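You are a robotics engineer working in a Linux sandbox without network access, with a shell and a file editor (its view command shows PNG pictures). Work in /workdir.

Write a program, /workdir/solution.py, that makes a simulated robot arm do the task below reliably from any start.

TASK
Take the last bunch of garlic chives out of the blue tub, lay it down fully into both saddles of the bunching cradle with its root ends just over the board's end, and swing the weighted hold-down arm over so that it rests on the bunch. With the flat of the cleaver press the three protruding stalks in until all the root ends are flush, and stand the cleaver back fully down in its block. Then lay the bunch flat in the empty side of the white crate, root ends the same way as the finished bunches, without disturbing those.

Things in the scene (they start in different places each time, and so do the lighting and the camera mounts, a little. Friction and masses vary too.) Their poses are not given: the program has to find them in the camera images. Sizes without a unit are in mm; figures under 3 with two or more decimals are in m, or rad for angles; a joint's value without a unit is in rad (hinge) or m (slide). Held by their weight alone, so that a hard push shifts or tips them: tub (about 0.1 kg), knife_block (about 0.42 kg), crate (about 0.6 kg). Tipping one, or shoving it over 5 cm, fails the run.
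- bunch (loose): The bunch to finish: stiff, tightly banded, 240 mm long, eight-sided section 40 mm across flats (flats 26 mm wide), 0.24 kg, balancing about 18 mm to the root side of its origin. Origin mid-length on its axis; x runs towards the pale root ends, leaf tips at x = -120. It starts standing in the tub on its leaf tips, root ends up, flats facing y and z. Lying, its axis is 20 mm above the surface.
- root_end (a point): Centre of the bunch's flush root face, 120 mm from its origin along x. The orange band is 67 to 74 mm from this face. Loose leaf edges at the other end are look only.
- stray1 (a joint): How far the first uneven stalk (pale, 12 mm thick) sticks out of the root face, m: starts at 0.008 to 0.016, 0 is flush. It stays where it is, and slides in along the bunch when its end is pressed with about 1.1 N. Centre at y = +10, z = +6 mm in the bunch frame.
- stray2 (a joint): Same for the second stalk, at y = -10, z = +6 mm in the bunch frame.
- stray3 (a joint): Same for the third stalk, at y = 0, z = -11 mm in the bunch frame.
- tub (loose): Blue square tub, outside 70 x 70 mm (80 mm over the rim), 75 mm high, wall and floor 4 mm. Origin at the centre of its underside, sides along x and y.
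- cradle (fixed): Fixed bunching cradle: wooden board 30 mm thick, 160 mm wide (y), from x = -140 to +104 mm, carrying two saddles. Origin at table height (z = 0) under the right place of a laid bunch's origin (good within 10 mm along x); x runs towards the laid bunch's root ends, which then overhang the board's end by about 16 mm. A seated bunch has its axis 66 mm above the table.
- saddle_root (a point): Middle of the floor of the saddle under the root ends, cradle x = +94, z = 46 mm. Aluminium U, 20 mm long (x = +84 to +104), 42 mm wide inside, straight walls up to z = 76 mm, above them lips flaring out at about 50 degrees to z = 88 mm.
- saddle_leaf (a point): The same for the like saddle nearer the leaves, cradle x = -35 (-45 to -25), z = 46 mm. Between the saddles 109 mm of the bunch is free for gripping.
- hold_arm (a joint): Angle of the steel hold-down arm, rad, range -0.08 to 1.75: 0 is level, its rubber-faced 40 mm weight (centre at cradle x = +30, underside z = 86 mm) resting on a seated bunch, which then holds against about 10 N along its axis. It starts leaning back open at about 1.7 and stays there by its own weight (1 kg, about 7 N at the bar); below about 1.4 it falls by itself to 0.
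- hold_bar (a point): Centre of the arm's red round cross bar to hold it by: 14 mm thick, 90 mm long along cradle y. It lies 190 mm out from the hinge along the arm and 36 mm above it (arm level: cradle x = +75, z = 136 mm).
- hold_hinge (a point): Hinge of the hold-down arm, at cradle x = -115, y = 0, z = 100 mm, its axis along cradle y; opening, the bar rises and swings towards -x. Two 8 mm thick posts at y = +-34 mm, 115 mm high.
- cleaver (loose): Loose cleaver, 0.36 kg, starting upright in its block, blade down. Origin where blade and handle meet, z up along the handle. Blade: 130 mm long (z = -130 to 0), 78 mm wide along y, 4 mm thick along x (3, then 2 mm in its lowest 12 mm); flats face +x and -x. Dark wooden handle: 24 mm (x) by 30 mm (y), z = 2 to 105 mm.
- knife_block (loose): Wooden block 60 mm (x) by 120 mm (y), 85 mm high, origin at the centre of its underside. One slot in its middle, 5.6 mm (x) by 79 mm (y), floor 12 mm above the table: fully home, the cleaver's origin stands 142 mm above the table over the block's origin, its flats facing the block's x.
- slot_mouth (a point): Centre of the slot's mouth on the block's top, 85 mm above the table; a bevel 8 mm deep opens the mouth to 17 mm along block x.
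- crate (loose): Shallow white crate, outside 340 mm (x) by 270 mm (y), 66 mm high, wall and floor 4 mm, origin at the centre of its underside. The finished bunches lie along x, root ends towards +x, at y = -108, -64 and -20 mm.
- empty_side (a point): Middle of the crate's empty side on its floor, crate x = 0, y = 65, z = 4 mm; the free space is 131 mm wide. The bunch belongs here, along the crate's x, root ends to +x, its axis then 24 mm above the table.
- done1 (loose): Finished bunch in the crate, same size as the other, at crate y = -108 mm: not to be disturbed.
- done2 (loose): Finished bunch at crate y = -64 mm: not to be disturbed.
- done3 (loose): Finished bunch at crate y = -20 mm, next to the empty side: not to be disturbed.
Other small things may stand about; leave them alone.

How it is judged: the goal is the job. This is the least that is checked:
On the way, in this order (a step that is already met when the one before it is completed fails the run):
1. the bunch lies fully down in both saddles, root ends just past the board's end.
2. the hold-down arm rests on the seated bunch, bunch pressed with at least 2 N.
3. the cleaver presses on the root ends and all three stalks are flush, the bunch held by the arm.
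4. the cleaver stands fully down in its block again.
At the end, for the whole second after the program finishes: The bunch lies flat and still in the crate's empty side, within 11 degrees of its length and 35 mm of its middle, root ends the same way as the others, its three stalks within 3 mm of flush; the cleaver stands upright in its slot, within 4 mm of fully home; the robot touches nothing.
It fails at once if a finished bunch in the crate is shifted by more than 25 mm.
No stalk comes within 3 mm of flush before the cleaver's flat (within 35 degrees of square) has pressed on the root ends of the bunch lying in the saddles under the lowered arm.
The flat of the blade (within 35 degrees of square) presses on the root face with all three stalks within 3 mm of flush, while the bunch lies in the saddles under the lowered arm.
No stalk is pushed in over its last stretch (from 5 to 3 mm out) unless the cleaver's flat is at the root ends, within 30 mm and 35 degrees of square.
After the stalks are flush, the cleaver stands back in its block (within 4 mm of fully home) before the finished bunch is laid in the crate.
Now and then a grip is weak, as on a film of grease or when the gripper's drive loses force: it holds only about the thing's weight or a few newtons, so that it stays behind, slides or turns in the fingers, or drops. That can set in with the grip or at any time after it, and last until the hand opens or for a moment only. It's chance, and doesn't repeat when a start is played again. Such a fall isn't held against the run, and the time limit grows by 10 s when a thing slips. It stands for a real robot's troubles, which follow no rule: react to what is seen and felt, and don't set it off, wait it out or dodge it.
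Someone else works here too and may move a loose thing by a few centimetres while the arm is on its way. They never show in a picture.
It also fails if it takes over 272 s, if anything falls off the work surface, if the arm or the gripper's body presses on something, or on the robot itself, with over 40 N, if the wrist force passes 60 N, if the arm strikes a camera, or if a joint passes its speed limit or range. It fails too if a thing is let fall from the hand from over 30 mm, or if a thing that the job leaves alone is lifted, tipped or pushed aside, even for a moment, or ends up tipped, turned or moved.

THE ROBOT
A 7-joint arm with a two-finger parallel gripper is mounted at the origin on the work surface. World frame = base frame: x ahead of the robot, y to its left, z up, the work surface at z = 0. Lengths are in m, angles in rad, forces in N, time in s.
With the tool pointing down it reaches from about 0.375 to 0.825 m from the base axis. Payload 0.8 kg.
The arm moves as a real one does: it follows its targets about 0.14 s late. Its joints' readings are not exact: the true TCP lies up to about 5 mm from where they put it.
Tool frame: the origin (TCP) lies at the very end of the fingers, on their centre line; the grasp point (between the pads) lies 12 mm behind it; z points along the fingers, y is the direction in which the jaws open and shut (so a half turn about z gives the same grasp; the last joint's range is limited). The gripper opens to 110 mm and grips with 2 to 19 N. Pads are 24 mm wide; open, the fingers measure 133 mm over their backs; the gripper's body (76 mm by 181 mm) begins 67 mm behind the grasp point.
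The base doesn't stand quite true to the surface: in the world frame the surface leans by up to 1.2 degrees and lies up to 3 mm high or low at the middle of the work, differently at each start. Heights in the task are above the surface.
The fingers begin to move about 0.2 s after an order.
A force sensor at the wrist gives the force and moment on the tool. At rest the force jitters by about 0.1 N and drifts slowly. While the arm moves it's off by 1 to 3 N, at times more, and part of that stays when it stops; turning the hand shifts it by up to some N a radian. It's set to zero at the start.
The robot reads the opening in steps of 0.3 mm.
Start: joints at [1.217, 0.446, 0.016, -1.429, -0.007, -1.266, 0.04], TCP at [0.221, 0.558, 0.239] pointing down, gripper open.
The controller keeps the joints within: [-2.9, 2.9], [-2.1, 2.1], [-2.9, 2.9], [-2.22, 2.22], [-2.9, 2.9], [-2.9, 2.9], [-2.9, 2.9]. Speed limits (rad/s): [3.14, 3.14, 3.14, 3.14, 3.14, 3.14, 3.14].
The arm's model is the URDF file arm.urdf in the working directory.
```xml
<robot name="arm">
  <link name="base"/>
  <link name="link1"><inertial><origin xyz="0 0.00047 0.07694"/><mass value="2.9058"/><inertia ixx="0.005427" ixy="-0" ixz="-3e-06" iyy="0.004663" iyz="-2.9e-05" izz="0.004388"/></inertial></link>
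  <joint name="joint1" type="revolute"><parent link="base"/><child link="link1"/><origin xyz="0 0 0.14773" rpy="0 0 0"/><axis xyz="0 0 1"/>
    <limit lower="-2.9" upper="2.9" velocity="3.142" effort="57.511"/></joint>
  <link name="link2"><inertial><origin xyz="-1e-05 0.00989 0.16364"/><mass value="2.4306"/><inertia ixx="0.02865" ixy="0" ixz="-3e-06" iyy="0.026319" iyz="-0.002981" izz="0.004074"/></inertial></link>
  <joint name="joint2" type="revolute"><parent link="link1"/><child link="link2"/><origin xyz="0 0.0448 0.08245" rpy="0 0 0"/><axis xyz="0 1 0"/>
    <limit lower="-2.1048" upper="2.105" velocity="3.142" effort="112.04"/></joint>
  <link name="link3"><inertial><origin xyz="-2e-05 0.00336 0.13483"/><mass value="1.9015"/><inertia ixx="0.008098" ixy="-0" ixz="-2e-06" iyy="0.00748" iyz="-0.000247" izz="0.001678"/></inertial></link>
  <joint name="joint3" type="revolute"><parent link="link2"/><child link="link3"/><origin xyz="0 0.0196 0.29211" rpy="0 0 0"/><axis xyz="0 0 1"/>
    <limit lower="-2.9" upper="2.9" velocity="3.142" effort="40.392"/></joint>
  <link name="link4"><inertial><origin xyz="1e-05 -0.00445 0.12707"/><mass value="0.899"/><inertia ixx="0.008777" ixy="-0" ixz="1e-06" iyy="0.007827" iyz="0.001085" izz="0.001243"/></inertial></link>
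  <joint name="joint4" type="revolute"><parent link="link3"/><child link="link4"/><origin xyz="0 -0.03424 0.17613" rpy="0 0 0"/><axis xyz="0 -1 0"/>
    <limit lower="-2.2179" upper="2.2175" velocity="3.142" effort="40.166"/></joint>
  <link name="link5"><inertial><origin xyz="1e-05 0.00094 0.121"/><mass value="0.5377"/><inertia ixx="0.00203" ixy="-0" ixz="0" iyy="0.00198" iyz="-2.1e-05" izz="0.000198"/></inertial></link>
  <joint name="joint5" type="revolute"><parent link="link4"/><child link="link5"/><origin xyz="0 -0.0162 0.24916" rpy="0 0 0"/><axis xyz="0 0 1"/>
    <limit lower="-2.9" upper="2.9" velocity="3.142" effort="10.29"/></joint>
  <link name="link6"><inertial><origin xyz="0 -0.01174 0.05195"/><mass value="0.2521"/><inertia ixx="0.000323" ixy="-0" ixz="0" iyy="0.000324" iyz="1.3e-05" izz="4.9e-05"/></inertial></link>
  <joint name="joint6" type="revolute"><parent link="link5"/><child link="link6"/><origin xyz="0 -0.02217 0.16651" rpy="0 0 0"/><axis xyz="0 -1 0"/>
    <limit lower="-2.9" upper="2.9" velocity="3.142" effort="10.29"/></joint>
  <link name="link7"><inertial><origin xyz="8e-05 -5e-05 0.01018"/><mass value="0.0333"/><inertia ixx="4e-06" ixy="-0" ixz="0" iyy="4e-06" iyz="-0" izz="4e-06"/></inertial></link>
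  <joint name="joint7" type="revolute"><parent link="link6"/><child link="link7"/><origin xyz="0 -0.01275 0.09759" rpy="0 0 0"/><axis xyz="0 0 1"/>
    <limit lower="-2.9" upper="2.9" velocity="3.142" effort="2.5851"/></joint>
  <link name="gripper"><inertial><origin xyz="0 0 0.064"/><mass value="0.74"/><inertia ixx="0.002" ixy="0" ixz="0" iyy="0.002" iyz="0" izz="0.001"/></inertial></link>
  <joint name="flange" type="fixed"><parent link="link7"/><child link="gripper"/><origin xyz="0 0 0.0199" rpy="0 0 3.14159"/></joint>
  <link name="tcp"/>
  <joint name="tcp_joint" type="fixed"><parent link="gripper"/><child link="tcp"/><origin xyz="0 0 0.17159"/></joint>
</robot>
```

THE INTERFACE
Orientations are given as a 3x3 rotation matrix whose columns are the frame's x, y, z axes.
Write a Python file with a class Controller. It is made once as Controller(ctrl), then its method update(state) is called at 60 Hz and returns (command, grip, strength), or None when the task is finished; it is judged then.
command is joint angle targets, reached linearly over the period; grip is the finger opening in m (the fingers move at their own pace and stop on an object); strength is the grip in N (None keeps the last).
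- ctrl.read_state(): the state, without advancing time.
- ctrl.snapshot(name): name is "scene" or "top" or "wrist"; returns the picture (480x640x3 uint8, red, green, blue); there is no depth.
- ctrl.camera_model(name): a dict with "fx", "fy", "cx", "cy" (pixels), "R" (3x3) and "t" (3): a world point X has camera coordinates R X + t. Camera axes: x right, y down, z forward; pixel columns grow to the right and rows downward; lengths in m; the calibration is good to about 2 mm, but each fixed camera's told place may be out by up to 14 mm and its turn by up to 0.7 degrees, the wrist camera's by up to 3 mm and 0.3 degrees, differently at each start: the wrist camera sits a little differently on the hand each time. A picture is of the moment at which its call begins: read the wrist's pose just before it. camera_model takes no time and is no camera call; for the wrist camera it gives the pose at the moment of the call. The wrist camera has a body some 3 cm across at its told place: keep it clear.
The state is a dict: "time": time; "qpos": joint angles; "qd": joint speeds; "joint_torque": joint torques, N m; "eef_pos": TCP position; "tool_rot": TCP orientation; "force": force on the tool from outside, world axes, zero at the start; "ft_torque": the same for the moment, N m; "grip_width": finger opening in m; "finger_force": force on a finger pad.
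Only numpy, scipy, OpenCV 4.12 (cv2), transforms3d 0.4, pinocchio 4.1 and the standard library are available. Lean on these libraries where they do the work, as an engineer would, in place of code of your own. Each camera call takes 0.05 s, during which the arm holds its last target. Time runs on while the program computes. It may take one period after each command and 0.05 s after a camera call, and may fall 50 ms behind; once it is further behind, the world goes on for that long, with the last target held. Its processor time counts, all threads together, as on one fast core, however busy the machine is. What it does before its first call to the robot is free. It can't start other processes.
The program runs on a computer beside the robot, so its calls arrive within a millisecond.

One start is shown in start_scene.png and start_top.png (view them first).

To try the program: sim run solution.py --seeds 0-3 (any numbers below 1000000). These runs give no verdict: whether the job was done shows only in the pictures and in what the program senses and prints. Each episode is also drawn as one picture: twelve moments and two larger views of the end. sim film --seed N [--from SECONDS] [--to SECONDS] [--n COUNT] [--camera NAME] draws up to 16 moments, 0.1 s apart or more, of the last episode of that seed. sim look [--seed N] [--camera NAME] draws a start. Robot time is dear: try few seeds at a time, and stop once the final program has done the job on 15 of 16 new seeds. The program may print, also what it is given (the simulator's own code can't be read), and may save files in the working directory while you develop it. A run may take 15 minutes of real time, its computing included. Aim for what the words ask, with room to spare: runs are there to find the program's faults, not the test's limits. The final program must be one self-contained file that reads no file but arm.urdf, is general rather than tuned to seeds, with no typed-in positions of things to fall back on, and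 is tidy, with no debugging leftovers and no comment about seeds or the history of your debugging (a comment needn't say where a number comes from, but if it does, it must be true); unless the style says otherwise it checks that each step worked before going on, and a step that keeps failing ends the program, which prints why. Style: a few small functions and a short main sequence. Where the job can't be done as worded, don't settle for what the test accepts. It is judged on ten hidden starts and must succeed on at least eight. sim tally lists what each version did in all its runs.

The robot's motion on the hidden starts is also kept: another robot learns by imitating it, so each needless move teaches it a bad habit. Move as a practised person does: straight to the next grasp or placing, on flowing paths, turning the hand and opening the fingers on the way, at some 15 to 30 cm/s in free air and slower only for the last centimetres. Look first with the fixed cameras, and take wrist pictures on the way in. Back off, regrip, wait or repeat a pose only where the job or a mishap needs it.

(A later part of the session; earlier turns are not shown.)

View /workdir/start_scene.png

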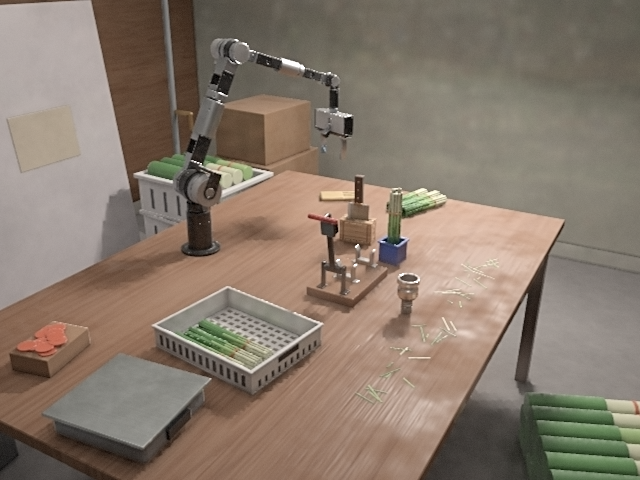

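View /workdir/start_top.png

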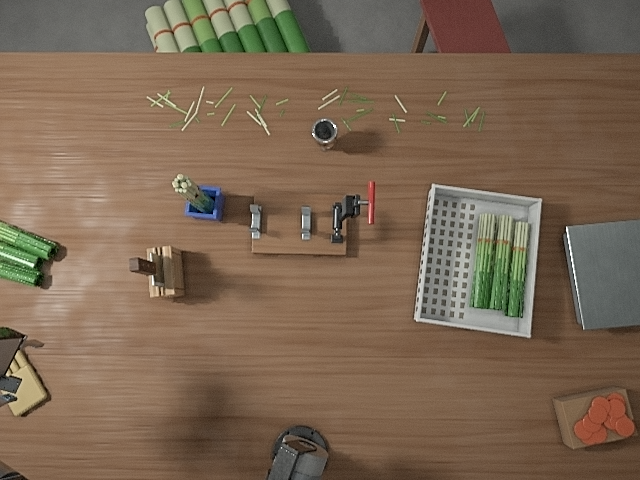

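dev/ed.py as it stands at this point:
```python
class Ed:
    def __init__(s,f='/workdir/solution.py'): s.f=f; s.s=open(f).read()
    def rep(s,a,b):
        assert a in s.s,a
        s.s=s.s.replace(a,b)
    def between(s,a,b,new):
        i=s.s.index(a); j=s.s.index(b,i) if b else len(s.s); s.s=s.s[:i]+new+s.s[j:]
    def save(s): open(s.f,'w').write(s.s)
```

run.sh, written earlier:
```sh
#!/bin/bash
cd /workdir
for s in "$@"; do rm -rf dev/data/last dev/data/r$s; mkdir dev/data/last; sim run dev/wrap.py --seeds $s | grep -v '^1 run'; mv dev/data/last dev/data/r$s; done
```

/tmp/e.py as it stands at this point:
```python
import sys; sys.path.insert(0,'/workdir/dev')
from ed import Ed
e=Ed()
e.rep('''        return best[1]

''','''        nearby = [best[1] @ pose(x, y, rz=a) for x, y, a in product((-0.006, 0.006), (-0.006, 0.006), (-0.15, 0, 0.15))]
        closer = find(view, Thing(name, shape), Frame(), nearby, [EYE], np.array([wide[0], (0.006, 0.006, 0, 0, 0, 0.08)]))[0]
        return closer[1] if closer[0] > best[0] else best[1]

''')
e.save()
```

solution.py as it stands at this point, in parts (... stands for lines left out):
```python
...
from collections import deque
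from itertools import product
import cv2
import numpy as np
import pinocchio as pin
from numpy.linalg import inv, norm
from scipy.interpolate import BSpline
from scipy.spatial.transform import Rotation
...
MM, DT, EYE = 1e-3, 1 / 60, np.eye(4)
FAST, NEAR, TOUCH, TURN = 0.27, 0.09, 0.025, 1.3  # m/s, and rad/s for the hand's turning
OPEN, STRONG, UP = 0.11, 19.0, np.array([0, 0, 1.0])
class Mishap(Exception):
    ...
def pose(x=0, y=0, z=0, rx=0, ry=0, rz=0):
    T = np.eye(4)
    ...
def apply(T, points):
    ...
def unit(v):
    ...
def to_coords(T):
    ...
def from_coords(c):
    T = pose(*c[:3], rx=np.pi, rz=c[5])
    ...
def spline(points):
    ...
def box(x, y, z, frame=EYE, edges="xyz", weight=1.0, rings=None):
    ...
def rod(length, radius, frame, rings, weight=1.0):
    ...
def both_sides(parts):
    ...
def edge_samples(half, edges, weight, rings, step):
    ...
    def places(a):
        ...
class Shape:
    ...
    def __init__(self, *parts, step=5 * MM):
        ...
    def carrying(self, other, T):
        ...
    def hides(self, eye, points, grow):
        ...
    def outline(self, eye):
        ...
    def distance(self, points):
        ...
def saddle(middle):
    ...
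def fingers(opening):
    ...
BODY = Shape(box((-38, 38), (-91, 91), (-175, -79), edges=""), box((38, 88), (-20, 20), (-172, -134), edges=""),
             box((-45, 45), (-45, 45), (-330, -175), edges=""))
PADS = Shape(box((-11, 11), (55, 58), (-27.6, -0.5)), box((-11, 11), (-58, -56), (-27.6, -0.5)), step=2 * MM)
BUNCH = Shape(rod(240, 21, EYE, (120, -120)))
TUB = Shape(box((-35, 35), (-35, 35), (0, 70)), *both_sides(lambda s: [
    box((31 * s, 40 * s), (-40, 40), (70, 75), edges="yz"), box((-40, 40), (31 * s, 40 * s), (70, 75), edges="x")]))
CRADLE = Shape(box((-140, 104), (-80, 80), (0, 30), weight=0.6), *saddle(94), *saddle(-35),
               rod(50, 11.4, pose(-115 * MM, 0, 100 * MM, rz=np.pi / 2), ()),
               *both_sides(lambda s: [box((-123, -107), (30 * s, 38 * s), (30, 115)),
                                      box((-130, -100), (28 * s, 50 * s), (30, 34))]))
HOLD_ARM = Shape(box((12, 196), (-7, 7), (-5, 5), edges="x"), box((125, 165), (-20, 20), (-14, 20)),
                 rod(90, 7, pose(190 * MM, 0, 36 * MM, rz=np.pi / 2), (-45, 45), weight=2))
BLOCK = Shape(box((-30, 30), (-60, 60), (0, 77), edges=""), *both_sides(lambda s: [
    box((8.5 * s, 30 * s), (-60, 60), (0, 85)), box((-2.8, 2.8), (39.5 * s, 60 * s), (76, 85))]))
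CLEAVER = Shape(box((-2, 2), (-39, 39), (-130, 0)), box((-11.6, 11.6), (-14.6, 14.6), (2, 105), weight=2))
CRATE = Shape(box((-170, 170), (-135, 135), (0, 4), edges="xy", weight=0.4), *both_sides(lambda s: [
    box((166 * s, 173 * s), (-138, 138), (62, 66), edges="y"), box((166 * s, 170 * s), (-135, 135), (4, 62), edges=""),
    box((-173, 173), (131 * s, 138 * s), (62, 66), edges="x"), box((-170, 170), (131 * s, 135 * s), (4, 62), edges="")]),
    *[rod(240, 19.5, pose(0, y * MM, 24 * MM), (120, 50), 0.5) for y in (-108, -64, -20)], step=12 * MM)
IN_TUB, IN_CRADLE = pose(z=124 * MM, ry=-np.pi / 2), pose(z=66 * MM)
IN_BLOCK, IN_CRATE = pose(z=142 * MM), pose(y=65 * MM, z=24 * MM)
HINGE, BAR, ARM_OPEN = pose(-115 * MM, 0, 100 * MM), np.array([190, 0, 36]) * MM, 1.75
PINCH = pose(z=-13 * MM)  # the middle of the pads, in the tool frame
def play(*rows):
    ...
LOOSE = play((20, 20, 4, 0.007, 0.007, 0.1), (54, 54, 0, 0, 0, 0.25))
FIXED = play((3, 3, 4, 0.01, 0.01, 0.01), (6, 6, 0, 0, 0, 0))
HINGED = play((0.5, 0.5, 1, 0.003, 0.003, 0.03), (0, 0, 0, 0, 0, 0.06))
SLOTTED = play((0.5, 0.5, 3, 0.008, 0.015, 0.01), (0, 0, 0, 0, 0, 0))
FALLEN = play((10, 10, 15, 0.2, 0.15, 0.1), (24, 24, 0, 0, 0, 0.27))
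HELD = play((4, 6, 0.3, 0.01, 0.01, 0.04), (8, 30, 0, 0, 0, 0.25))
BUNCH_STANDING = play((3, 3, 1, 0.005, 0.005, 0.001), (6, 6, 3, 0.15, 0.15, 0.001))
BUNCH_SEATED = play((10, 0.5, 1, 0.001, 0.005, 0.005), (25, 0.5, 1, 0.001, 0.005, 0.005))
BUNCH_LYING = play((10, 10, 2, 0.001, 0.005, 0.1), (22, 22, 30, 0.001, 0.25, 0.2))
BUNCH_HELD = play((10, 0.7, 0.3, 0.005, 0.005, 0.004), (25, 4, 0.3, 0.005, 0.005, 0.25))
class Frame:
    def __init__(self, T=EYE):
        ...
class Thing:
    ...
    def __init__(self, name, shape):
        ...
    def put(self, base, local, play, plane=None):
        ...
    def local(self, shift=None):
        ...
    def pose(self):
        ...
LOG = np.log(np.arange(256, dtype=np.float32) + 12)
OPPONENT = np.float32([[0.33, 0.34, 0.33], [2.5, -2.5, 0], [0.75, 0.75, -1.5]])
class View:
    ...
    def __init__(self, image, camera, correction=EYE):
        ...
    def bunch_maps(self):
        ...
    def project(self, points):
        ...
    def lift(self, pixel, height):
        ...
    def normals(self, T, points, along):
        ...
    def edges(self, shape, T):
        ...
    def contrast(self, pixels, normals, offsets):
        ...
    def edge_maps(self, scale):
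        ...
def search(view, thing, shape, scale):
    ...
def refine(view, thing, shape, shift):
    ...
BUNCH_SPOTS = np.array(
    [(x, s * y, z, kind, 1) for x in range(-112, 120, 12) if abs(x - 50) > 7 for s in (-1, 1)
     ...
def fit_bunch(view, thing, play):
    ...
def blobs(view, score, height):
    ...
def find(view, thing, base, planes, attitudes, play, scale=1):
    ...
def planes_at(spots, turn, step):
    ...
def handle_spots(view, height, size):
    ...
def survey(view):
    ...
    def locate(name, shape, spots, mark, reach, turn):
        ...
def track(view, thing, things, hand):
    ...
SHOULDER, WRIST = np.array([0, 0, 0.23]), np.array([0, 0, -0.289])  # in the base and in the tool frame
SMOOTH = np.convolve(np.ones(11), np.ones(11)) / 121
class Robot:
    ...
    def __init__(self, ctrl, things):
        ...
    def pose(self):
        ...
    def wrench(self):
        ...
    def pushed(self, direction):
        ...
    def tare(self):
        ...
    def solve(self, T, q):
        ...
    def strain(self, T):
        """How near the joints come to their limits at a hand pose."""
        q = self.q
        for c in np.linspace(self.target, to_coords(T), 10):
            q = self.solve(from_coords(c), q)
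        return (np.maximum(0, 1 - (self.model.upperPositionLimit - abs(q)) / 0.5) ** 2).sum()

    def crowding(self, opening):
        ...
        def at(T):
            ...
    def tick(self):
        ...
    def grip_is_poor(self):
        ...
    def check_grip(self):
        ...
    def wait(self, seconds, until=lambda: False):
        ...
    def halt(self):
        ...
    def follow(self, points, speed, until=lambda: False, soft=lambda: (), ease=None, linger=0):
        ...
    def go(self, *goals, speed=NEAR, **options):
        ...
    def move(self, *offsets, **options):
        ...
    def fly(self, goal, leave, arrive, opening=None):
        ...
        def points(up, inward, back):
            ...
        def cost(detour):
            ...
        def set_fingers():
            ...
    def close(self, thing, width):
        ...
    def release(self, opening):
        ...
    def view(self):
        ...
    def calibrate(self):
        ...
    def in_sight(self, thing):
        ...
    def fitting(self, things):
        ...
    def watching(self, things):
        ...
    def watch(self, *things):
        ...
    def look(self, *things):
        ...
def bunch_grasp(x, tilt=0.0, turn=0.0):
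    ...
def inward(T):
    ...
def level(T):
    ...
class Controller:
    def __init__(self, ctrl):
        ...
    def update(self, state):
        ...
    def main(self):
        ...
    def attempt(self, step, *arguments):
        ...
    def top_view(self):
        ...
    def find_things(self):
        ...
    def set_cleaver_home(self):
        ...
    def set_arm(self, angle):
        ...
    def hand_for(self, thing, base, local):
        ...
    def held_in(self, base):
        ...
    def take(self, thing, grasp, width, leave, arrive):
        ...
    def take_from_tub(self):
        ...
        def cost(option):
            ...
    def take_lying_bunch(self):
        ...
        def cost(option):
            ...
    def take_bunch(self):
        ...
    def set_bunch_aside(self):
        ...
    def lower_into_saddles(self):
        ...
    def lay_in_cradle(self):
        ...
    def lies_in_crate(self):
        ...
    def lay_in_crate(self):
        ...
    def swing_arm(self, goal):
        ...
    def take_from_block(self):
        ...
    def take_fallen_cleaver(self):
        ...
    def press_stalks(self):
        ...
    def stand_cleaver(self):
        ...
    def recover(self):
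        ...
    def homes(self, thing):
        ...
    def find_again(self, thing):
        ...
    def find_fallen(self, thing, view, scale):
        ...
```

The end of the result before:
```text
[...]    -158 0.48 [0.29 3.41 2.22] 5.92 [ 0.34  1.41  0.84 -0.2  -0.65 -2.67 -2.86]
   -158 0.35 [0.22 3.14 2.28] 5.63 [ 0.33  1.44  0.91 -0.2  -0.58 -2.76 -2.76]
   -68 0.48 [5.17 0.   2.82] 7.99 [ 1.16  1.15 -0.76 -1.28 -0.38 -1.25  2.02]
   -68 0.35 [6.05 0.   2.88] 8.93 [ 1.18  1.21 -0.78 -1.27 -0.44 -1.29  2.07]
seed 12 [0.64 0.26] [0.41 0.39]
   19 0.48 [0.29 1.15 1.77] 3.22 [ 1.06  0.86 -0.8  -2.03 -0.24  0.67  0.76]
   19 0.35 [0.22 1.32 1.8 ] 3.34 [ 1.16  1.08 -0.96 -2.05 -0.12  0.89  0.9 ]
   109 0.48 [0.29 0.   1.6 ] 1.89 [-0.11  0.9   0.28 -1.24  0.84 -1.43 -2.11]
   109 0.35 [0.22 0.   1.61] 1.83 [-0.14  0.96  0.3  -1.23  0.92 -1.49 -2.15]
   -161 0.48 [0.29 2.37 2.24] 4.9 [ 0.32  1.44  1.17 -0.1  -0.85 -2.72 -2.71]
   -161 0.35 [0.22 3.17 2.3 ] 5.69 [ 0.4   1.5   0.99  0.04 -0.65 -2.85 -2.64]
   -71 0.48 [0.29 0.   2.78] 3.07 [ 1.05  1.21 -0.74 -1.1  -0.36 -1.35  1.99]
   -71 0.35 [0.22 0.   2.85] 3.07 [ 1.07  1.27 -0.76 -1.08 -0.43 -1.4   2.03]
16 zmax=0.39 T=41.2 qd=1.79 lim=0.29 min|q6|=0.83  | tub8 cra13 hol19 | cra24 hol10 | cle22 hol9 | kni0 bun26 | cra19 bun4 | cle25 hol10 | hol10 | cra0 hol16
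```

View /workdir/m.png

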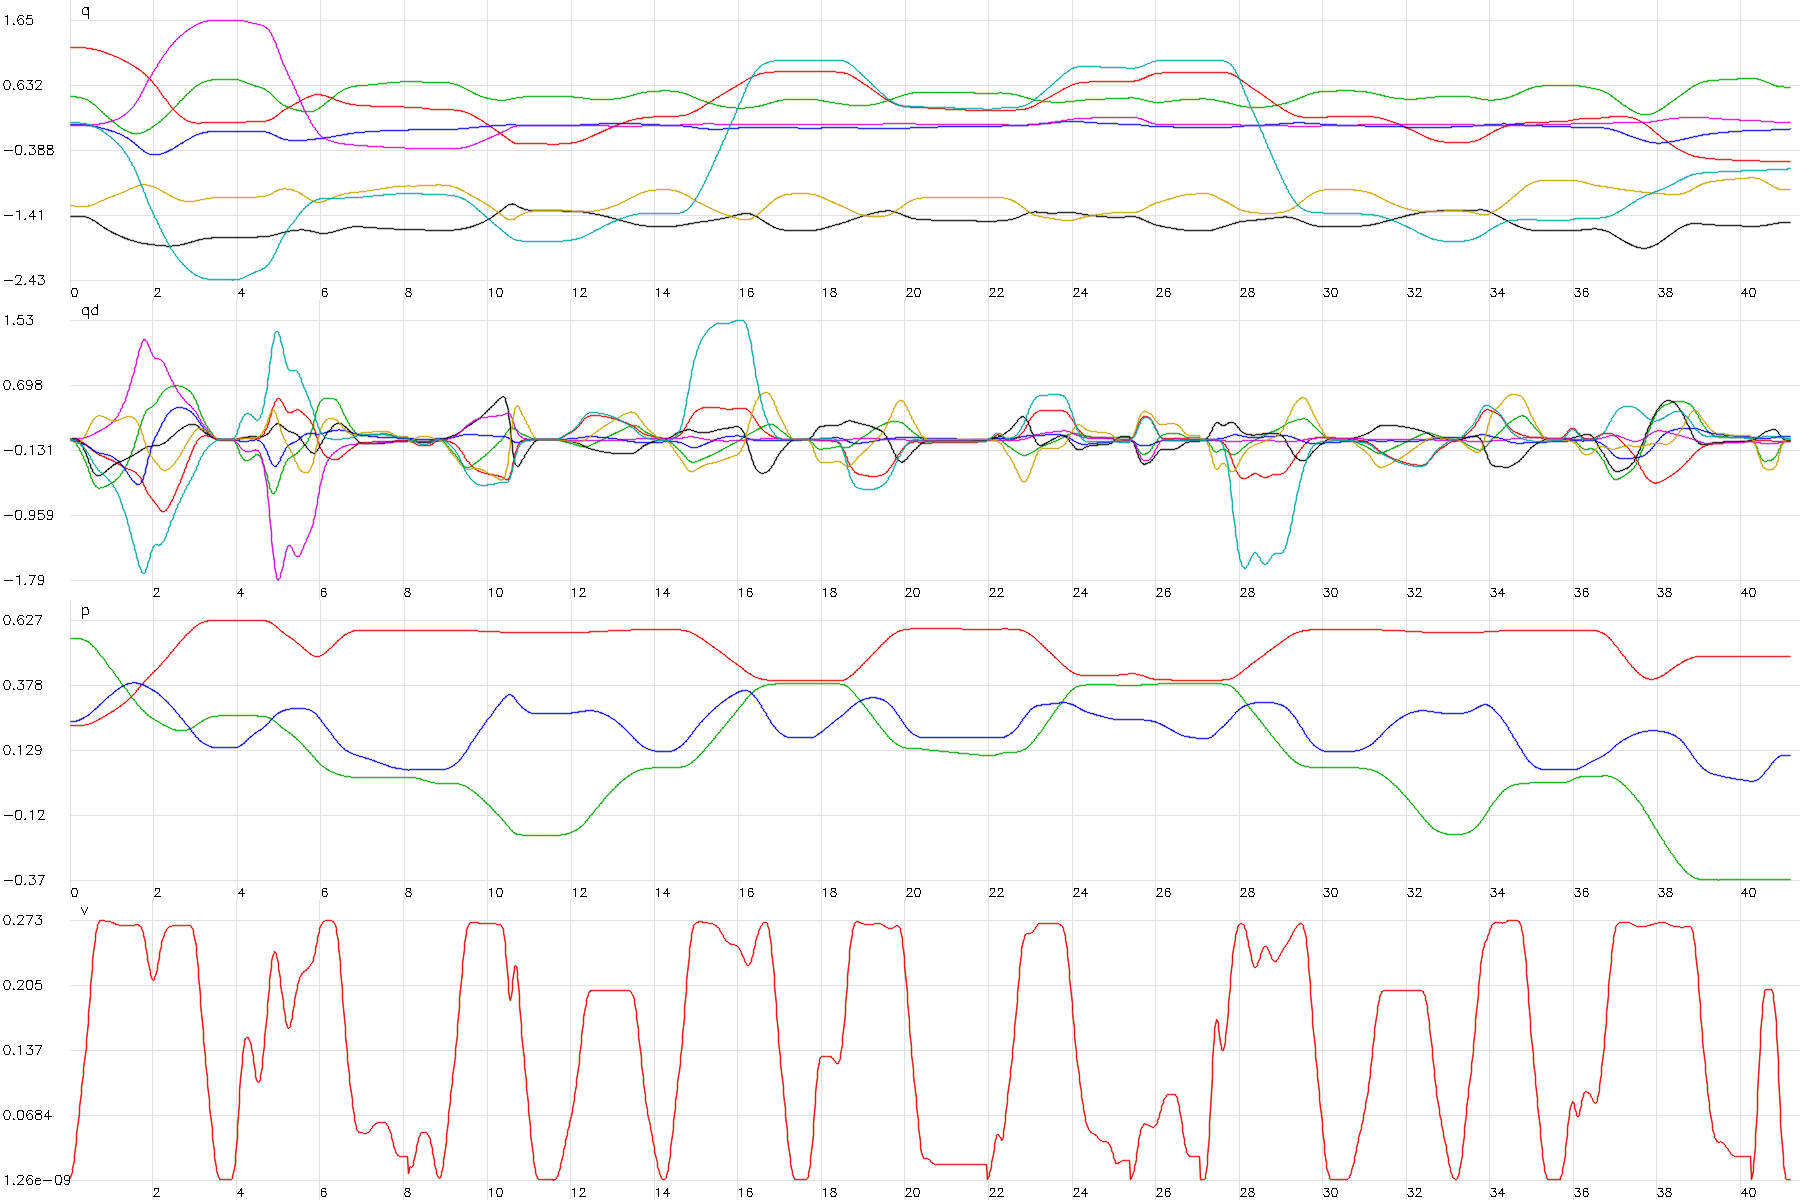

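```bash
cd /workdir && cat > /tmp/e.py <<'EOF'
import sys; sys.path.insert(0,'/workdir/dev')
from ed import Ed
e=Ed()
e.rep('''        """How near the joints come to their limits at a hand pose."""''','''        """How near the joints come to their limits, and the elbow to being straight, at a hand pose."""''')
e.rep('''        return (np.maximum(0, 1 - (self.model.upperPositionLimit - abs(q)) / 0.5) ** 2).sum()''','''        room = np.r_[self.model.upperPositionLimit - abs(q), -q[3] / 2]
        return (np.maximum(0, 1 - room / 0.5) ** 2).sum()''')
e.save()
EOF
python3 /tmp/e.py; dev/run.sh 1 2
```

```text
seed 1: ran (45.0 s, 1.43 s of it while the program computed)
  peaks (forces smoothed over 0.04 s; joint_speed as a share of its limit): {'wrist_N': 13.76, 'joint_speed': 0.57}
  printed:
    [26.5] end 42.40117684674651
    [28.2] home [ -0.46  -4.68 144.82]
    [43.7] Done.
seed 1 drawn, picture: /workdir/pics/film_34_1.png
seed 2: ran (45.01 s, 0.92 s of it while the program computed)
  peaks (forces smoothed over 0.04 s; joint_speed as a share of its limit): {'wrist_N': 12.36, 'joint_speed': 0.55}
  printed:
    [26.4] end 39.78919553827557
    [28.1] home [  0.09  -1.84 143.17]
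    [43.7] Done.
seed 2 drawn, picture: /workdir/pics/film_35_2.png
```

View /workdir/pics/film_34_1.png

```bash
cd /workdir && python3 dev/an.py 1 plot; python3 dev/an.py 1 fits
```

View /workdir/m.png

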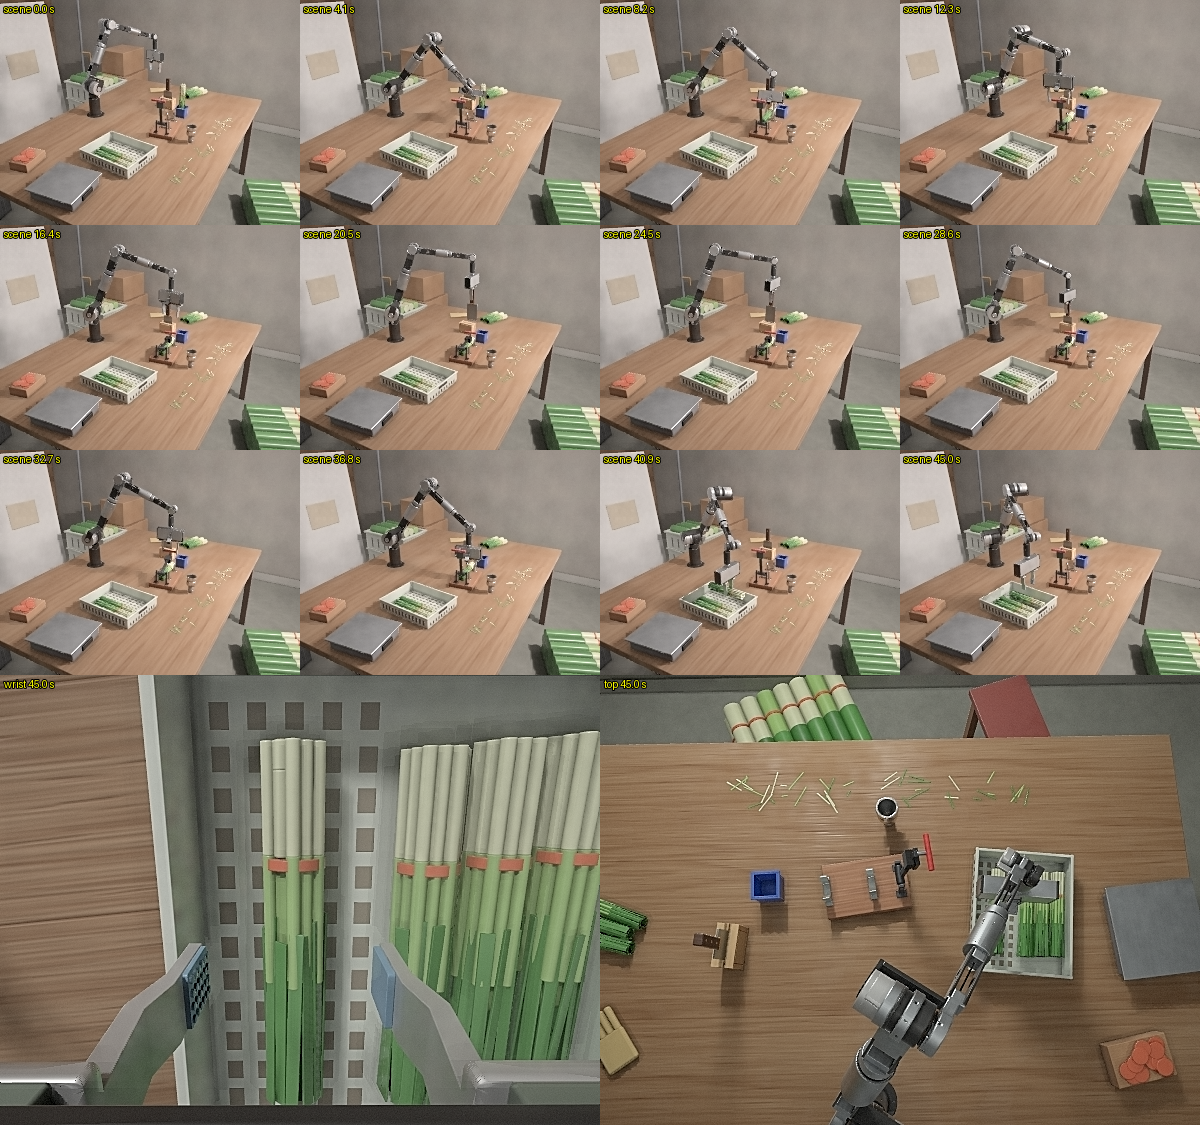

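```text
2.4 p2 tub      q=0.50 [589.  292.5   0.5  -0.1   0.1   2.9] [  6.9 -12.1   0.4  -0.1   0.1   1.6]
2.5 p2 bunch    q=0.00 [589.2 292.6 124.5  60.7 -89.9  32.2] [0. 0. 0. 0. 0. 0.]
2.8 p3 tub      q=0.57 [589.5 292.6  -1.6   0.1   0.1   2.8] [  7.4 -12.   -1.6   0.1   0.1   1.5]
2.8 p3 bunch    q=0.58 [589.6 292.4 122.4 141.6 -89.9 -48.7] [0. 0. 0. 0. 0. 0.]
3.2 p4 tub      q=0.32 [591.1 294.1  -6.2  -0.1  -0.    2.9] [  9.  -10.5  -6.2  -0.1  -0.1   1.6]
3.2 p4 bunch    q=0.63 [590.1 294.6 117.7  23.1 -89.8  69.8] [-0.8  0.3 -0.2 -0.1  0.1  0. ]
3.6 p5 tub      q=0.42 [589.6 292.6  -2.4  -0.1   0.1   3. ] [  7.4 -12.   -2.4  -0.1   0.1   1.7]
3.6 p5 bunch    q=0.95 [591.  294.7 121.4  72.2 -89.9  20.8] [ 1.4  1.9 -0.1  0.   0.   0. ]
4.0 p6 tub      q=0.53 [589.8 292.6  -2.8  -0.   -0.2   2.5] [  7.7 -12.   -2.8  -0.   -0.2   1.1]
4.0 p6 bunch    q=0.83 [590.4 293.3 120.  105.6 -89.9 -13.1] [ 1.   0.6 -1.2  0.1  0.3  0. ]
5.9 p7 bunch    q=0.89 [581.1 279.8 222.    2.6 -84.8  90.1] [-0.4  0.2  0.2 -0.  -0.1  0. ]
6.3 p8 bunch    q=0.92 [536.1 216.6 275.6  -2.7 -58.   96.3] [-0.5  0.1  0.2 -0.  -0.1  0. ]
6.7 p9 bunch    q=0.95 [490.3 142.3 289.1  -2.2 -28.6  97. ] [-0.1  0.3  0.1 -0.  -0.1  0. ]
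6.8 p9 cradle   q=0.43 [587.6  31.2  -1.2   0.1   0.   97.6] [  6.5 -14.6  -1.4  -0.1   0.1  -0.3]
7.1 p10 bunch    q=0.95 [494.2  78.9 241.7  -1.1  -6.2  97.1] [ 0.7  0.9  0.  -0.  -0.3  0. ]
7.2 p10 cradle   q=0.41 [589.1  30.   -5.    0.3   0.   98.2] [  8.  -15.8  -5.1  -0.1   0.2   0.3]
7.5 p11 bunch    q=0.96 [553.   58.  158.5  -0.1  -0.4  97.6] [ 0.8  1.3  0.  -0.  -0.3 -0. ]
7.6 p11 cradle   q=0.39 [589.6  29.6  -5.    0.2   0.1  98.4] [  8.6 -16.2  -5.2  -0.2   0.2   0.5]
9.8 p12 bunch    q=0.95 [589.9  30.1  61.5   0.2   0.2  98.3] [ 0.4 -0.1  0.5  0.   0.1 -0.1]
10.2 p13 cradle   q=0.39 [589.4  29.1  -4.8   0.3   0.3  98.2] [  8.4 -16.7  -4.9  -0.4   0.3   0.3]
10.6 p14 cradle   q=0.44 [588.9  29.2  -4.    0.7   0.2  98.6] [  7.8 -16.5  -4.2  -0.3   0.7   0.7]
11.0 p15 cradle   q=0.48 [587.1  29.3  -3.9   1.   -0.   98.8] [  6.  -16.5  -4.   -0.2   0.9   0.9]
11.4 p16 cradle   q=0.47 [586.   29.9  -2.8   1.2  -0.2  98.8] [  4.9 -15.8  -2.9   0.    1.2   0.9]
11.4 p16 hold-dow q=0.54 [605.8 -83.8  96.8 173.5 -79.3 -74.8] [-0.   0.   0.1  0.  -0.   0.1]
11.8 p17 cradle   q=0.51 [585.8  30.6  -5.6   1.   -0.4  98.7] [  4.7 -15.2  -5.7   0.3   1.1   0.9]
11.8 p17 hold-dow q=0.57 [605.3 -83.5  93.5 174.4 -79.1 -75.8] [ 0.  -0.1  0.1  0.  -0.   0.1]
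15.3 p18 cradle   q=0.37 [588.7  29.5  -4.4   0.6   0.1  98.5] [  7.6 -16.3  -4.6  -0.2   0.6   0.7]
15.3 p18 hold-dow q=0.41 [607.7 -83.7  95.8   0.6   0.1  98.5] [ 0.   0.   0.9  0.  -0.1 -0. ]
16.6 p19 knife bl q=0.37 [426.1 391.3  -6.8   0.2   0.1  84.5] [ 2.3  0.7 -1.1  0.1 -0.   0.1]
17.0 p20 knife bl q=0.34 [419.6 391.6  -7.6   0.5   0.9  83.2] [-4.3  1.  -2.  -0.7  0.5 -1.1]
17.1 p20 cleaver  q=0.37 [421.1 394.  133.9   0.5   1.   83.2] [ 0.2  0.  -0.5 -0.   0.1 -0.1]
17.4 p21 knife bl q=0.40 [419.9 390.7  -5.    0.3   0.6  84.8] [-4.   0.1  0.6 -0.4  0.2  0.4]
17.4 p21 cleaver  q=0.35 [420.9 392.6 137.4   0.4   0.8  84.7] [ 0.2  0.   0.4  0.1  0.2 -0. ]
17.8 p22 knife bl q=0.45 [421.2 389.8  -3.8   0.3   0.7  84.8] [-2.7 -0.7  1.9 -0.6  0.2  0.4]
17.9 p22 cleaver  q=0.45 [422.3 392.2 138.9   0.4   1.   84.8] [ 0.1  0.   0.7  0.1  0.3 -0. ]
19.0 p23 cleaver  q=0.53 [422.8 392.5 140.5   0.9   1.1  84.8] [ 0.6 -0.6 -0.1 -0.  -0.   0.5]
19.6 p24 cleaver  q=0.53 [422.5 392.8 205.3   1.1   1.1  84.7] [ 0.7 -0.5 -0.  -0.   0.1  0.7]
19.6 p24 cradle   q=0.36 [591.3  30.9  -1.4   0.    0.1  98.3] [ 10.2 -14.9  -1.5  -0.1   0.    0.5]
20.0 p25 cleaver  q=0.49 [444.  363.2 264.8   0.9   0.8  87. ] [ 0.6 -0.3 -0.  -0.  -0.1  0.6]
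20.1 p25 cradle   q=0.40 [591.9  31.1  -0.8   0.2   0.   98.4] [ 10.8 -14.6  -0.9  -0.1   0.2   0.5]
20.4 p26 cleaver  q=0.50 [501.2 281.5 295.7   0.3   0.2  92.4] [ 0.8 -0.7 -0.   0.1 -0.   0.6]
20.4 p26 cradle   q=0.45 [591.2  29.9  -4.    0.3  -0.2  98.8] [ 10.1 -15.9  -4.1   0.1   0.3   0.9]
20.8 p27 cleaver  q=0.46 [559.1 202.8 256.   -0.7  -0.2  97.4] [ 0.7 -0.6 -0.   0.1 -0.1  0.7]
20.9 p27 cradle   q=0.47 [590.3  29.4  -4.8   0.2  -0.1  98.5] [  9.2 -16.4  -4.9   0.    0.2   0.6]
21.2 p28 cleaver  q=0.46 [573.1 178.2 165.7  -0.5  -0.2  98.6] [ 0.7 -0.4 -0.   0.1 -0.1  0.7]
21.3 p28 cradle   q=0.43 [590.2  29.8  -4.3   0.3  -0.2  98.4] [  9.1 -16.   -4.4   0.1   0.4   0.5]
23.4 p29 cleaver  q=0.47 [571.3 153.5 137.6   0.4  -0.4  98.1] [ 0.7 -0.7 -0.   0.4  0.1  0.7]
23.8 p30 cleaver  q=0.47 [568.7 164.4 174.6   0.6  -0.7  98.2] [ 0.8 -0.6 -0.   0.5 -0.   0.7]
23.9 p30 knife bl q=0.39 [414.2 389.7  -3.4   0.2   0.2  84.7] [-9.6 -0.8  2.3 -0.1  0.   0.3]
24.2 p31 cleaver  q=0.45 [544.6 206.4 255.4   2.   -0.7  95.5] [ 0.7 -0.6  0.   0.5 -0.   0.7]
24.3 p31 knife bl q=0.40 [414.6 389.8  -4.    0.2   0.1  84.5] [-9.3 -0.6  1.6  0.1  0.1  0.1]
24.6 p32 cleaver  q=0.50 [488.3 296.4 272.9   4.7  -0.6  90.1] [ 1.   0.1 -0.   0.4 -0.1  0. ]
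24.7 p32 knife bl q=0.39 [416.  389.6  -5.    0.2   0.1  84.6] [-7.8 -0.9  0.7  0.   0.   0.2]
25.1 p33 cleaver  q=0.47 [439.2 376.3 264.4   8.3  -0.1  85.4] [ 1.   0.2 -0.   0.3 -0.1 -0. ]
25.1 p33 knife bl q=0.42 [417.7 389.   -4.9   0.2   0.2  84.9] [-6.1 -1.6  0.7  0.   0.   0.5]
28.5 p34 knife bl q=0.47 [420.8 388.2  -3.6   0.3   0.3  85.1] [-3.1 -2.3  2.  -0.2  0.2  0.7]
28.6 p34 cleaver  q=0.52 [422.  389.  138.4   0.4   0.4  85. ] [-0.1 -0.2  0.1  0.1  0.  -0.1]
29.7 p35 cradle   q=0.42 [591.5  30.5  -1.6   0.3  -0.1  98.4] [ 10.4 -15.2  -1.7   0.    0.3   0.5]
30.1 p36 cradle   q=0.46 [590.3  30.   -3.4   0.6  -0.1  98.7] [  9.2 -15.8  -3.5   0.    0.6   0.8]
30.2 p36 hold-dow q=0.51 [609.7 -83.6  96.4   0.6  -0.2  98.7] [-0.  0.  1. -0.  0.  0.]
30.5 p37 cradle   q=0.51 [589.7  29.5  -3.2   0.6   0.   98.7] [  8.6 -16.2  -3.3  -0.2   0.6   0.9]
30.6 p37 hold-dow q=0.54 [609.1 -83.8  96.9   0.6   0.   98.7] [-0.1 -0.   0.9  0.  -0.   0. ]
30.9 p38 cradle   q=0.50 [588.9  29.3  -3.9   0.8   0.   98.7] [  7.8 -16.5  -4.1  -0.2   0.8   0.9]
31.0 p38 hold-dow q=0.54 [608.9 -84.1  96.1   0.8   0.1  98.8] [-0.1 -0.   1.  -0.   0.  -0. ]
34.5 p39 cradle   q=0.50 [585.9  30.7  -4.4   1.1  -0.3  98.7] [  4.8 -15.1  -4.5   0.1   1.2   0.8]
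34.6 p39 hold-dow q=0.55 [605.4 -83.2  94.9 174.  -79.3 -75.4] [ 0.  -0.1  0.1 -0.  -0.   0. ]
34.9 p40 cradle   q=0.50 [585.7  30.8  -4.4   1.2  -0.4  98.6] [  4.6 -15.   -4.5   0.2   1.3   0.8]
35.0 p40 bunch    q=0.93 [586.8  32.4  61.4   1.2  -0.4  98.4] [ 1.9  0.1 -0.3 -0.  -0.  -0.3]
35.3 p41 cradle   q=0.51 [586.   30.9  -4.6   1.1  -0.6  98.7] [  4.9 -14.8  -4.7   0.4   1.2   0.8]
35.4 p41 bunch    q=0.91 [586.9  32.3  61.3   1.1  -0.6  98.3] [ 1.8  0.2 -0.1 -0.   0.  -0.4]
35.7 p42 cradle   q=0.47 [586.9  30.4  -3.1   1.2  -0.4  98.7] [  5.8 -15.4  -3.3   0.3   1.2   0.8]
35.8 p42 bunch    q=0.77 [587.9  31.6  62.8   1.2  -0.4  98.3] [ 1.5  0.2 -0.1 -0.   0.  -0.4]
36.1 p43 cradle   q=0.49 [587.9  30.   -3.4   1.    0.   98.7] [  6.8 -15.8  -3.5  -0.2   1.    0.8]
36.1 p43 bunch    q=0.82 [588.6  31.6  62.4   1.    0.   98.5] [ 1.5  0.2 -0.1 -0.  -0.  -0.2]
36.5 p44 cradle   q=0.45 [588.3  30.2  -3.5   0.7  -0.   98.7] [  7.2 -15.5  -3.6  -0.1   0.6   0.8]
37.7 p45 bunch    q=0.96 [586.3  50.2  63.9   0.7  -0.   98.8] [ 0.1 -0.2  0.2 -0.  -0.1  0. ]
38.0 p46 bunch    q=0.94 [583.1  55.8  89.7   1.4  -0.2  98.6] [ 0.3 -0.3  0.1 -0.  -0.1  0. ]
38.5 p47 bunch    q=0.96 [561.2  50.9 130.5   0.7  -0.   96.6] [ 0.1 -0.4  0.2  0.  -0.1  0. ]
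38.9 p48 bunch    q=0.96 [491.7  11.1 192.9   0.5   0.1  83.9] [ 0.  -0.6  0.2 -0.  -0.1  0. ]
39.2 p49 bunch    q=0.97 [425.7 -59.1 241.5   0.5   0.1  63. ] [-0.  -0.8  0.1  0.  -0.   0. ]
39.6 p50 bunch    q=0.97 [ 404.6 -155.   253.6    0.4    0.3   38.4] [-0.  -1.1  0.1  0.  -0.   0. ]
39.7 p50 crate    q=0.37 [ 508.9 -425.    -4.6   -0.1    0.2   -4.4] [ 2.5 -2.4 -0.8  0.1 -0.   0.7]
40.0 p51 bunch    q=0.97 [ 440.5 -247.7  228.7    0.1    0.5   18.2] [-0.1 -1.2  0.1  0.  -0.   0. ]
40.1 p51 crate    q=0.40 [ 508.9 -423.7   -2.8   -0.2    0.2   -4.6] [ 2.5 -1.   1.   0.  -0.   0.5]
40.5 p52 bunch    q=0.96 [ 486.3 -319.8  172.    -0.1    0.4    3.3] [ 0.2 -1.3  0.1  0.  -0.1  0. ]
40.5 p52 crate    q=0.34 [ 508.6 -423.3   -2.1   -0.2    0.2   -4.5] [ 2.2 -0.6  1.7 -0.   0.   0.6]
40.9 p53 bunch    q=0.95 [ 508.4 -353.4   85.9   -0.2    0.3   -3.9] [-0.4 -1.3 -0.   0.   0.1  0. ]
40.9 p53 crate    q=0.37 [ 509.  -423.7   -2.9   -0.1    0.2   -5.3] [ 2.6 -1.   0.9  0.   0.1 -0.2]
41.3 p54 bunch    q=0.94 [ 514.7 -358.8   54.5   -0.3   -0.    -4.4] [ 0.2 -1.2  0.1  0.  -0.   0.1]
41.3 p54 crate    q=0.36 [ 509.2 -423.5   -2.8   -0.1    0.2   -5.6] [ 2.8 -0.8  1.   0.1  0.  -0.5]
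43.4 p55 crate    q=0.44 [ 509.5 -423.    -4.1   -0.2    0.2   -5.4] [ 3.1 -0.3 -0.4 -0.1  0.1 -0.3]
43.7 p55 bunch    q=0.84 [ 514.7 -358.7   20.4   -0.2    0.3   -5. ] [ 0.  -0.6  0.9  0.   0.1 -0.3]
```

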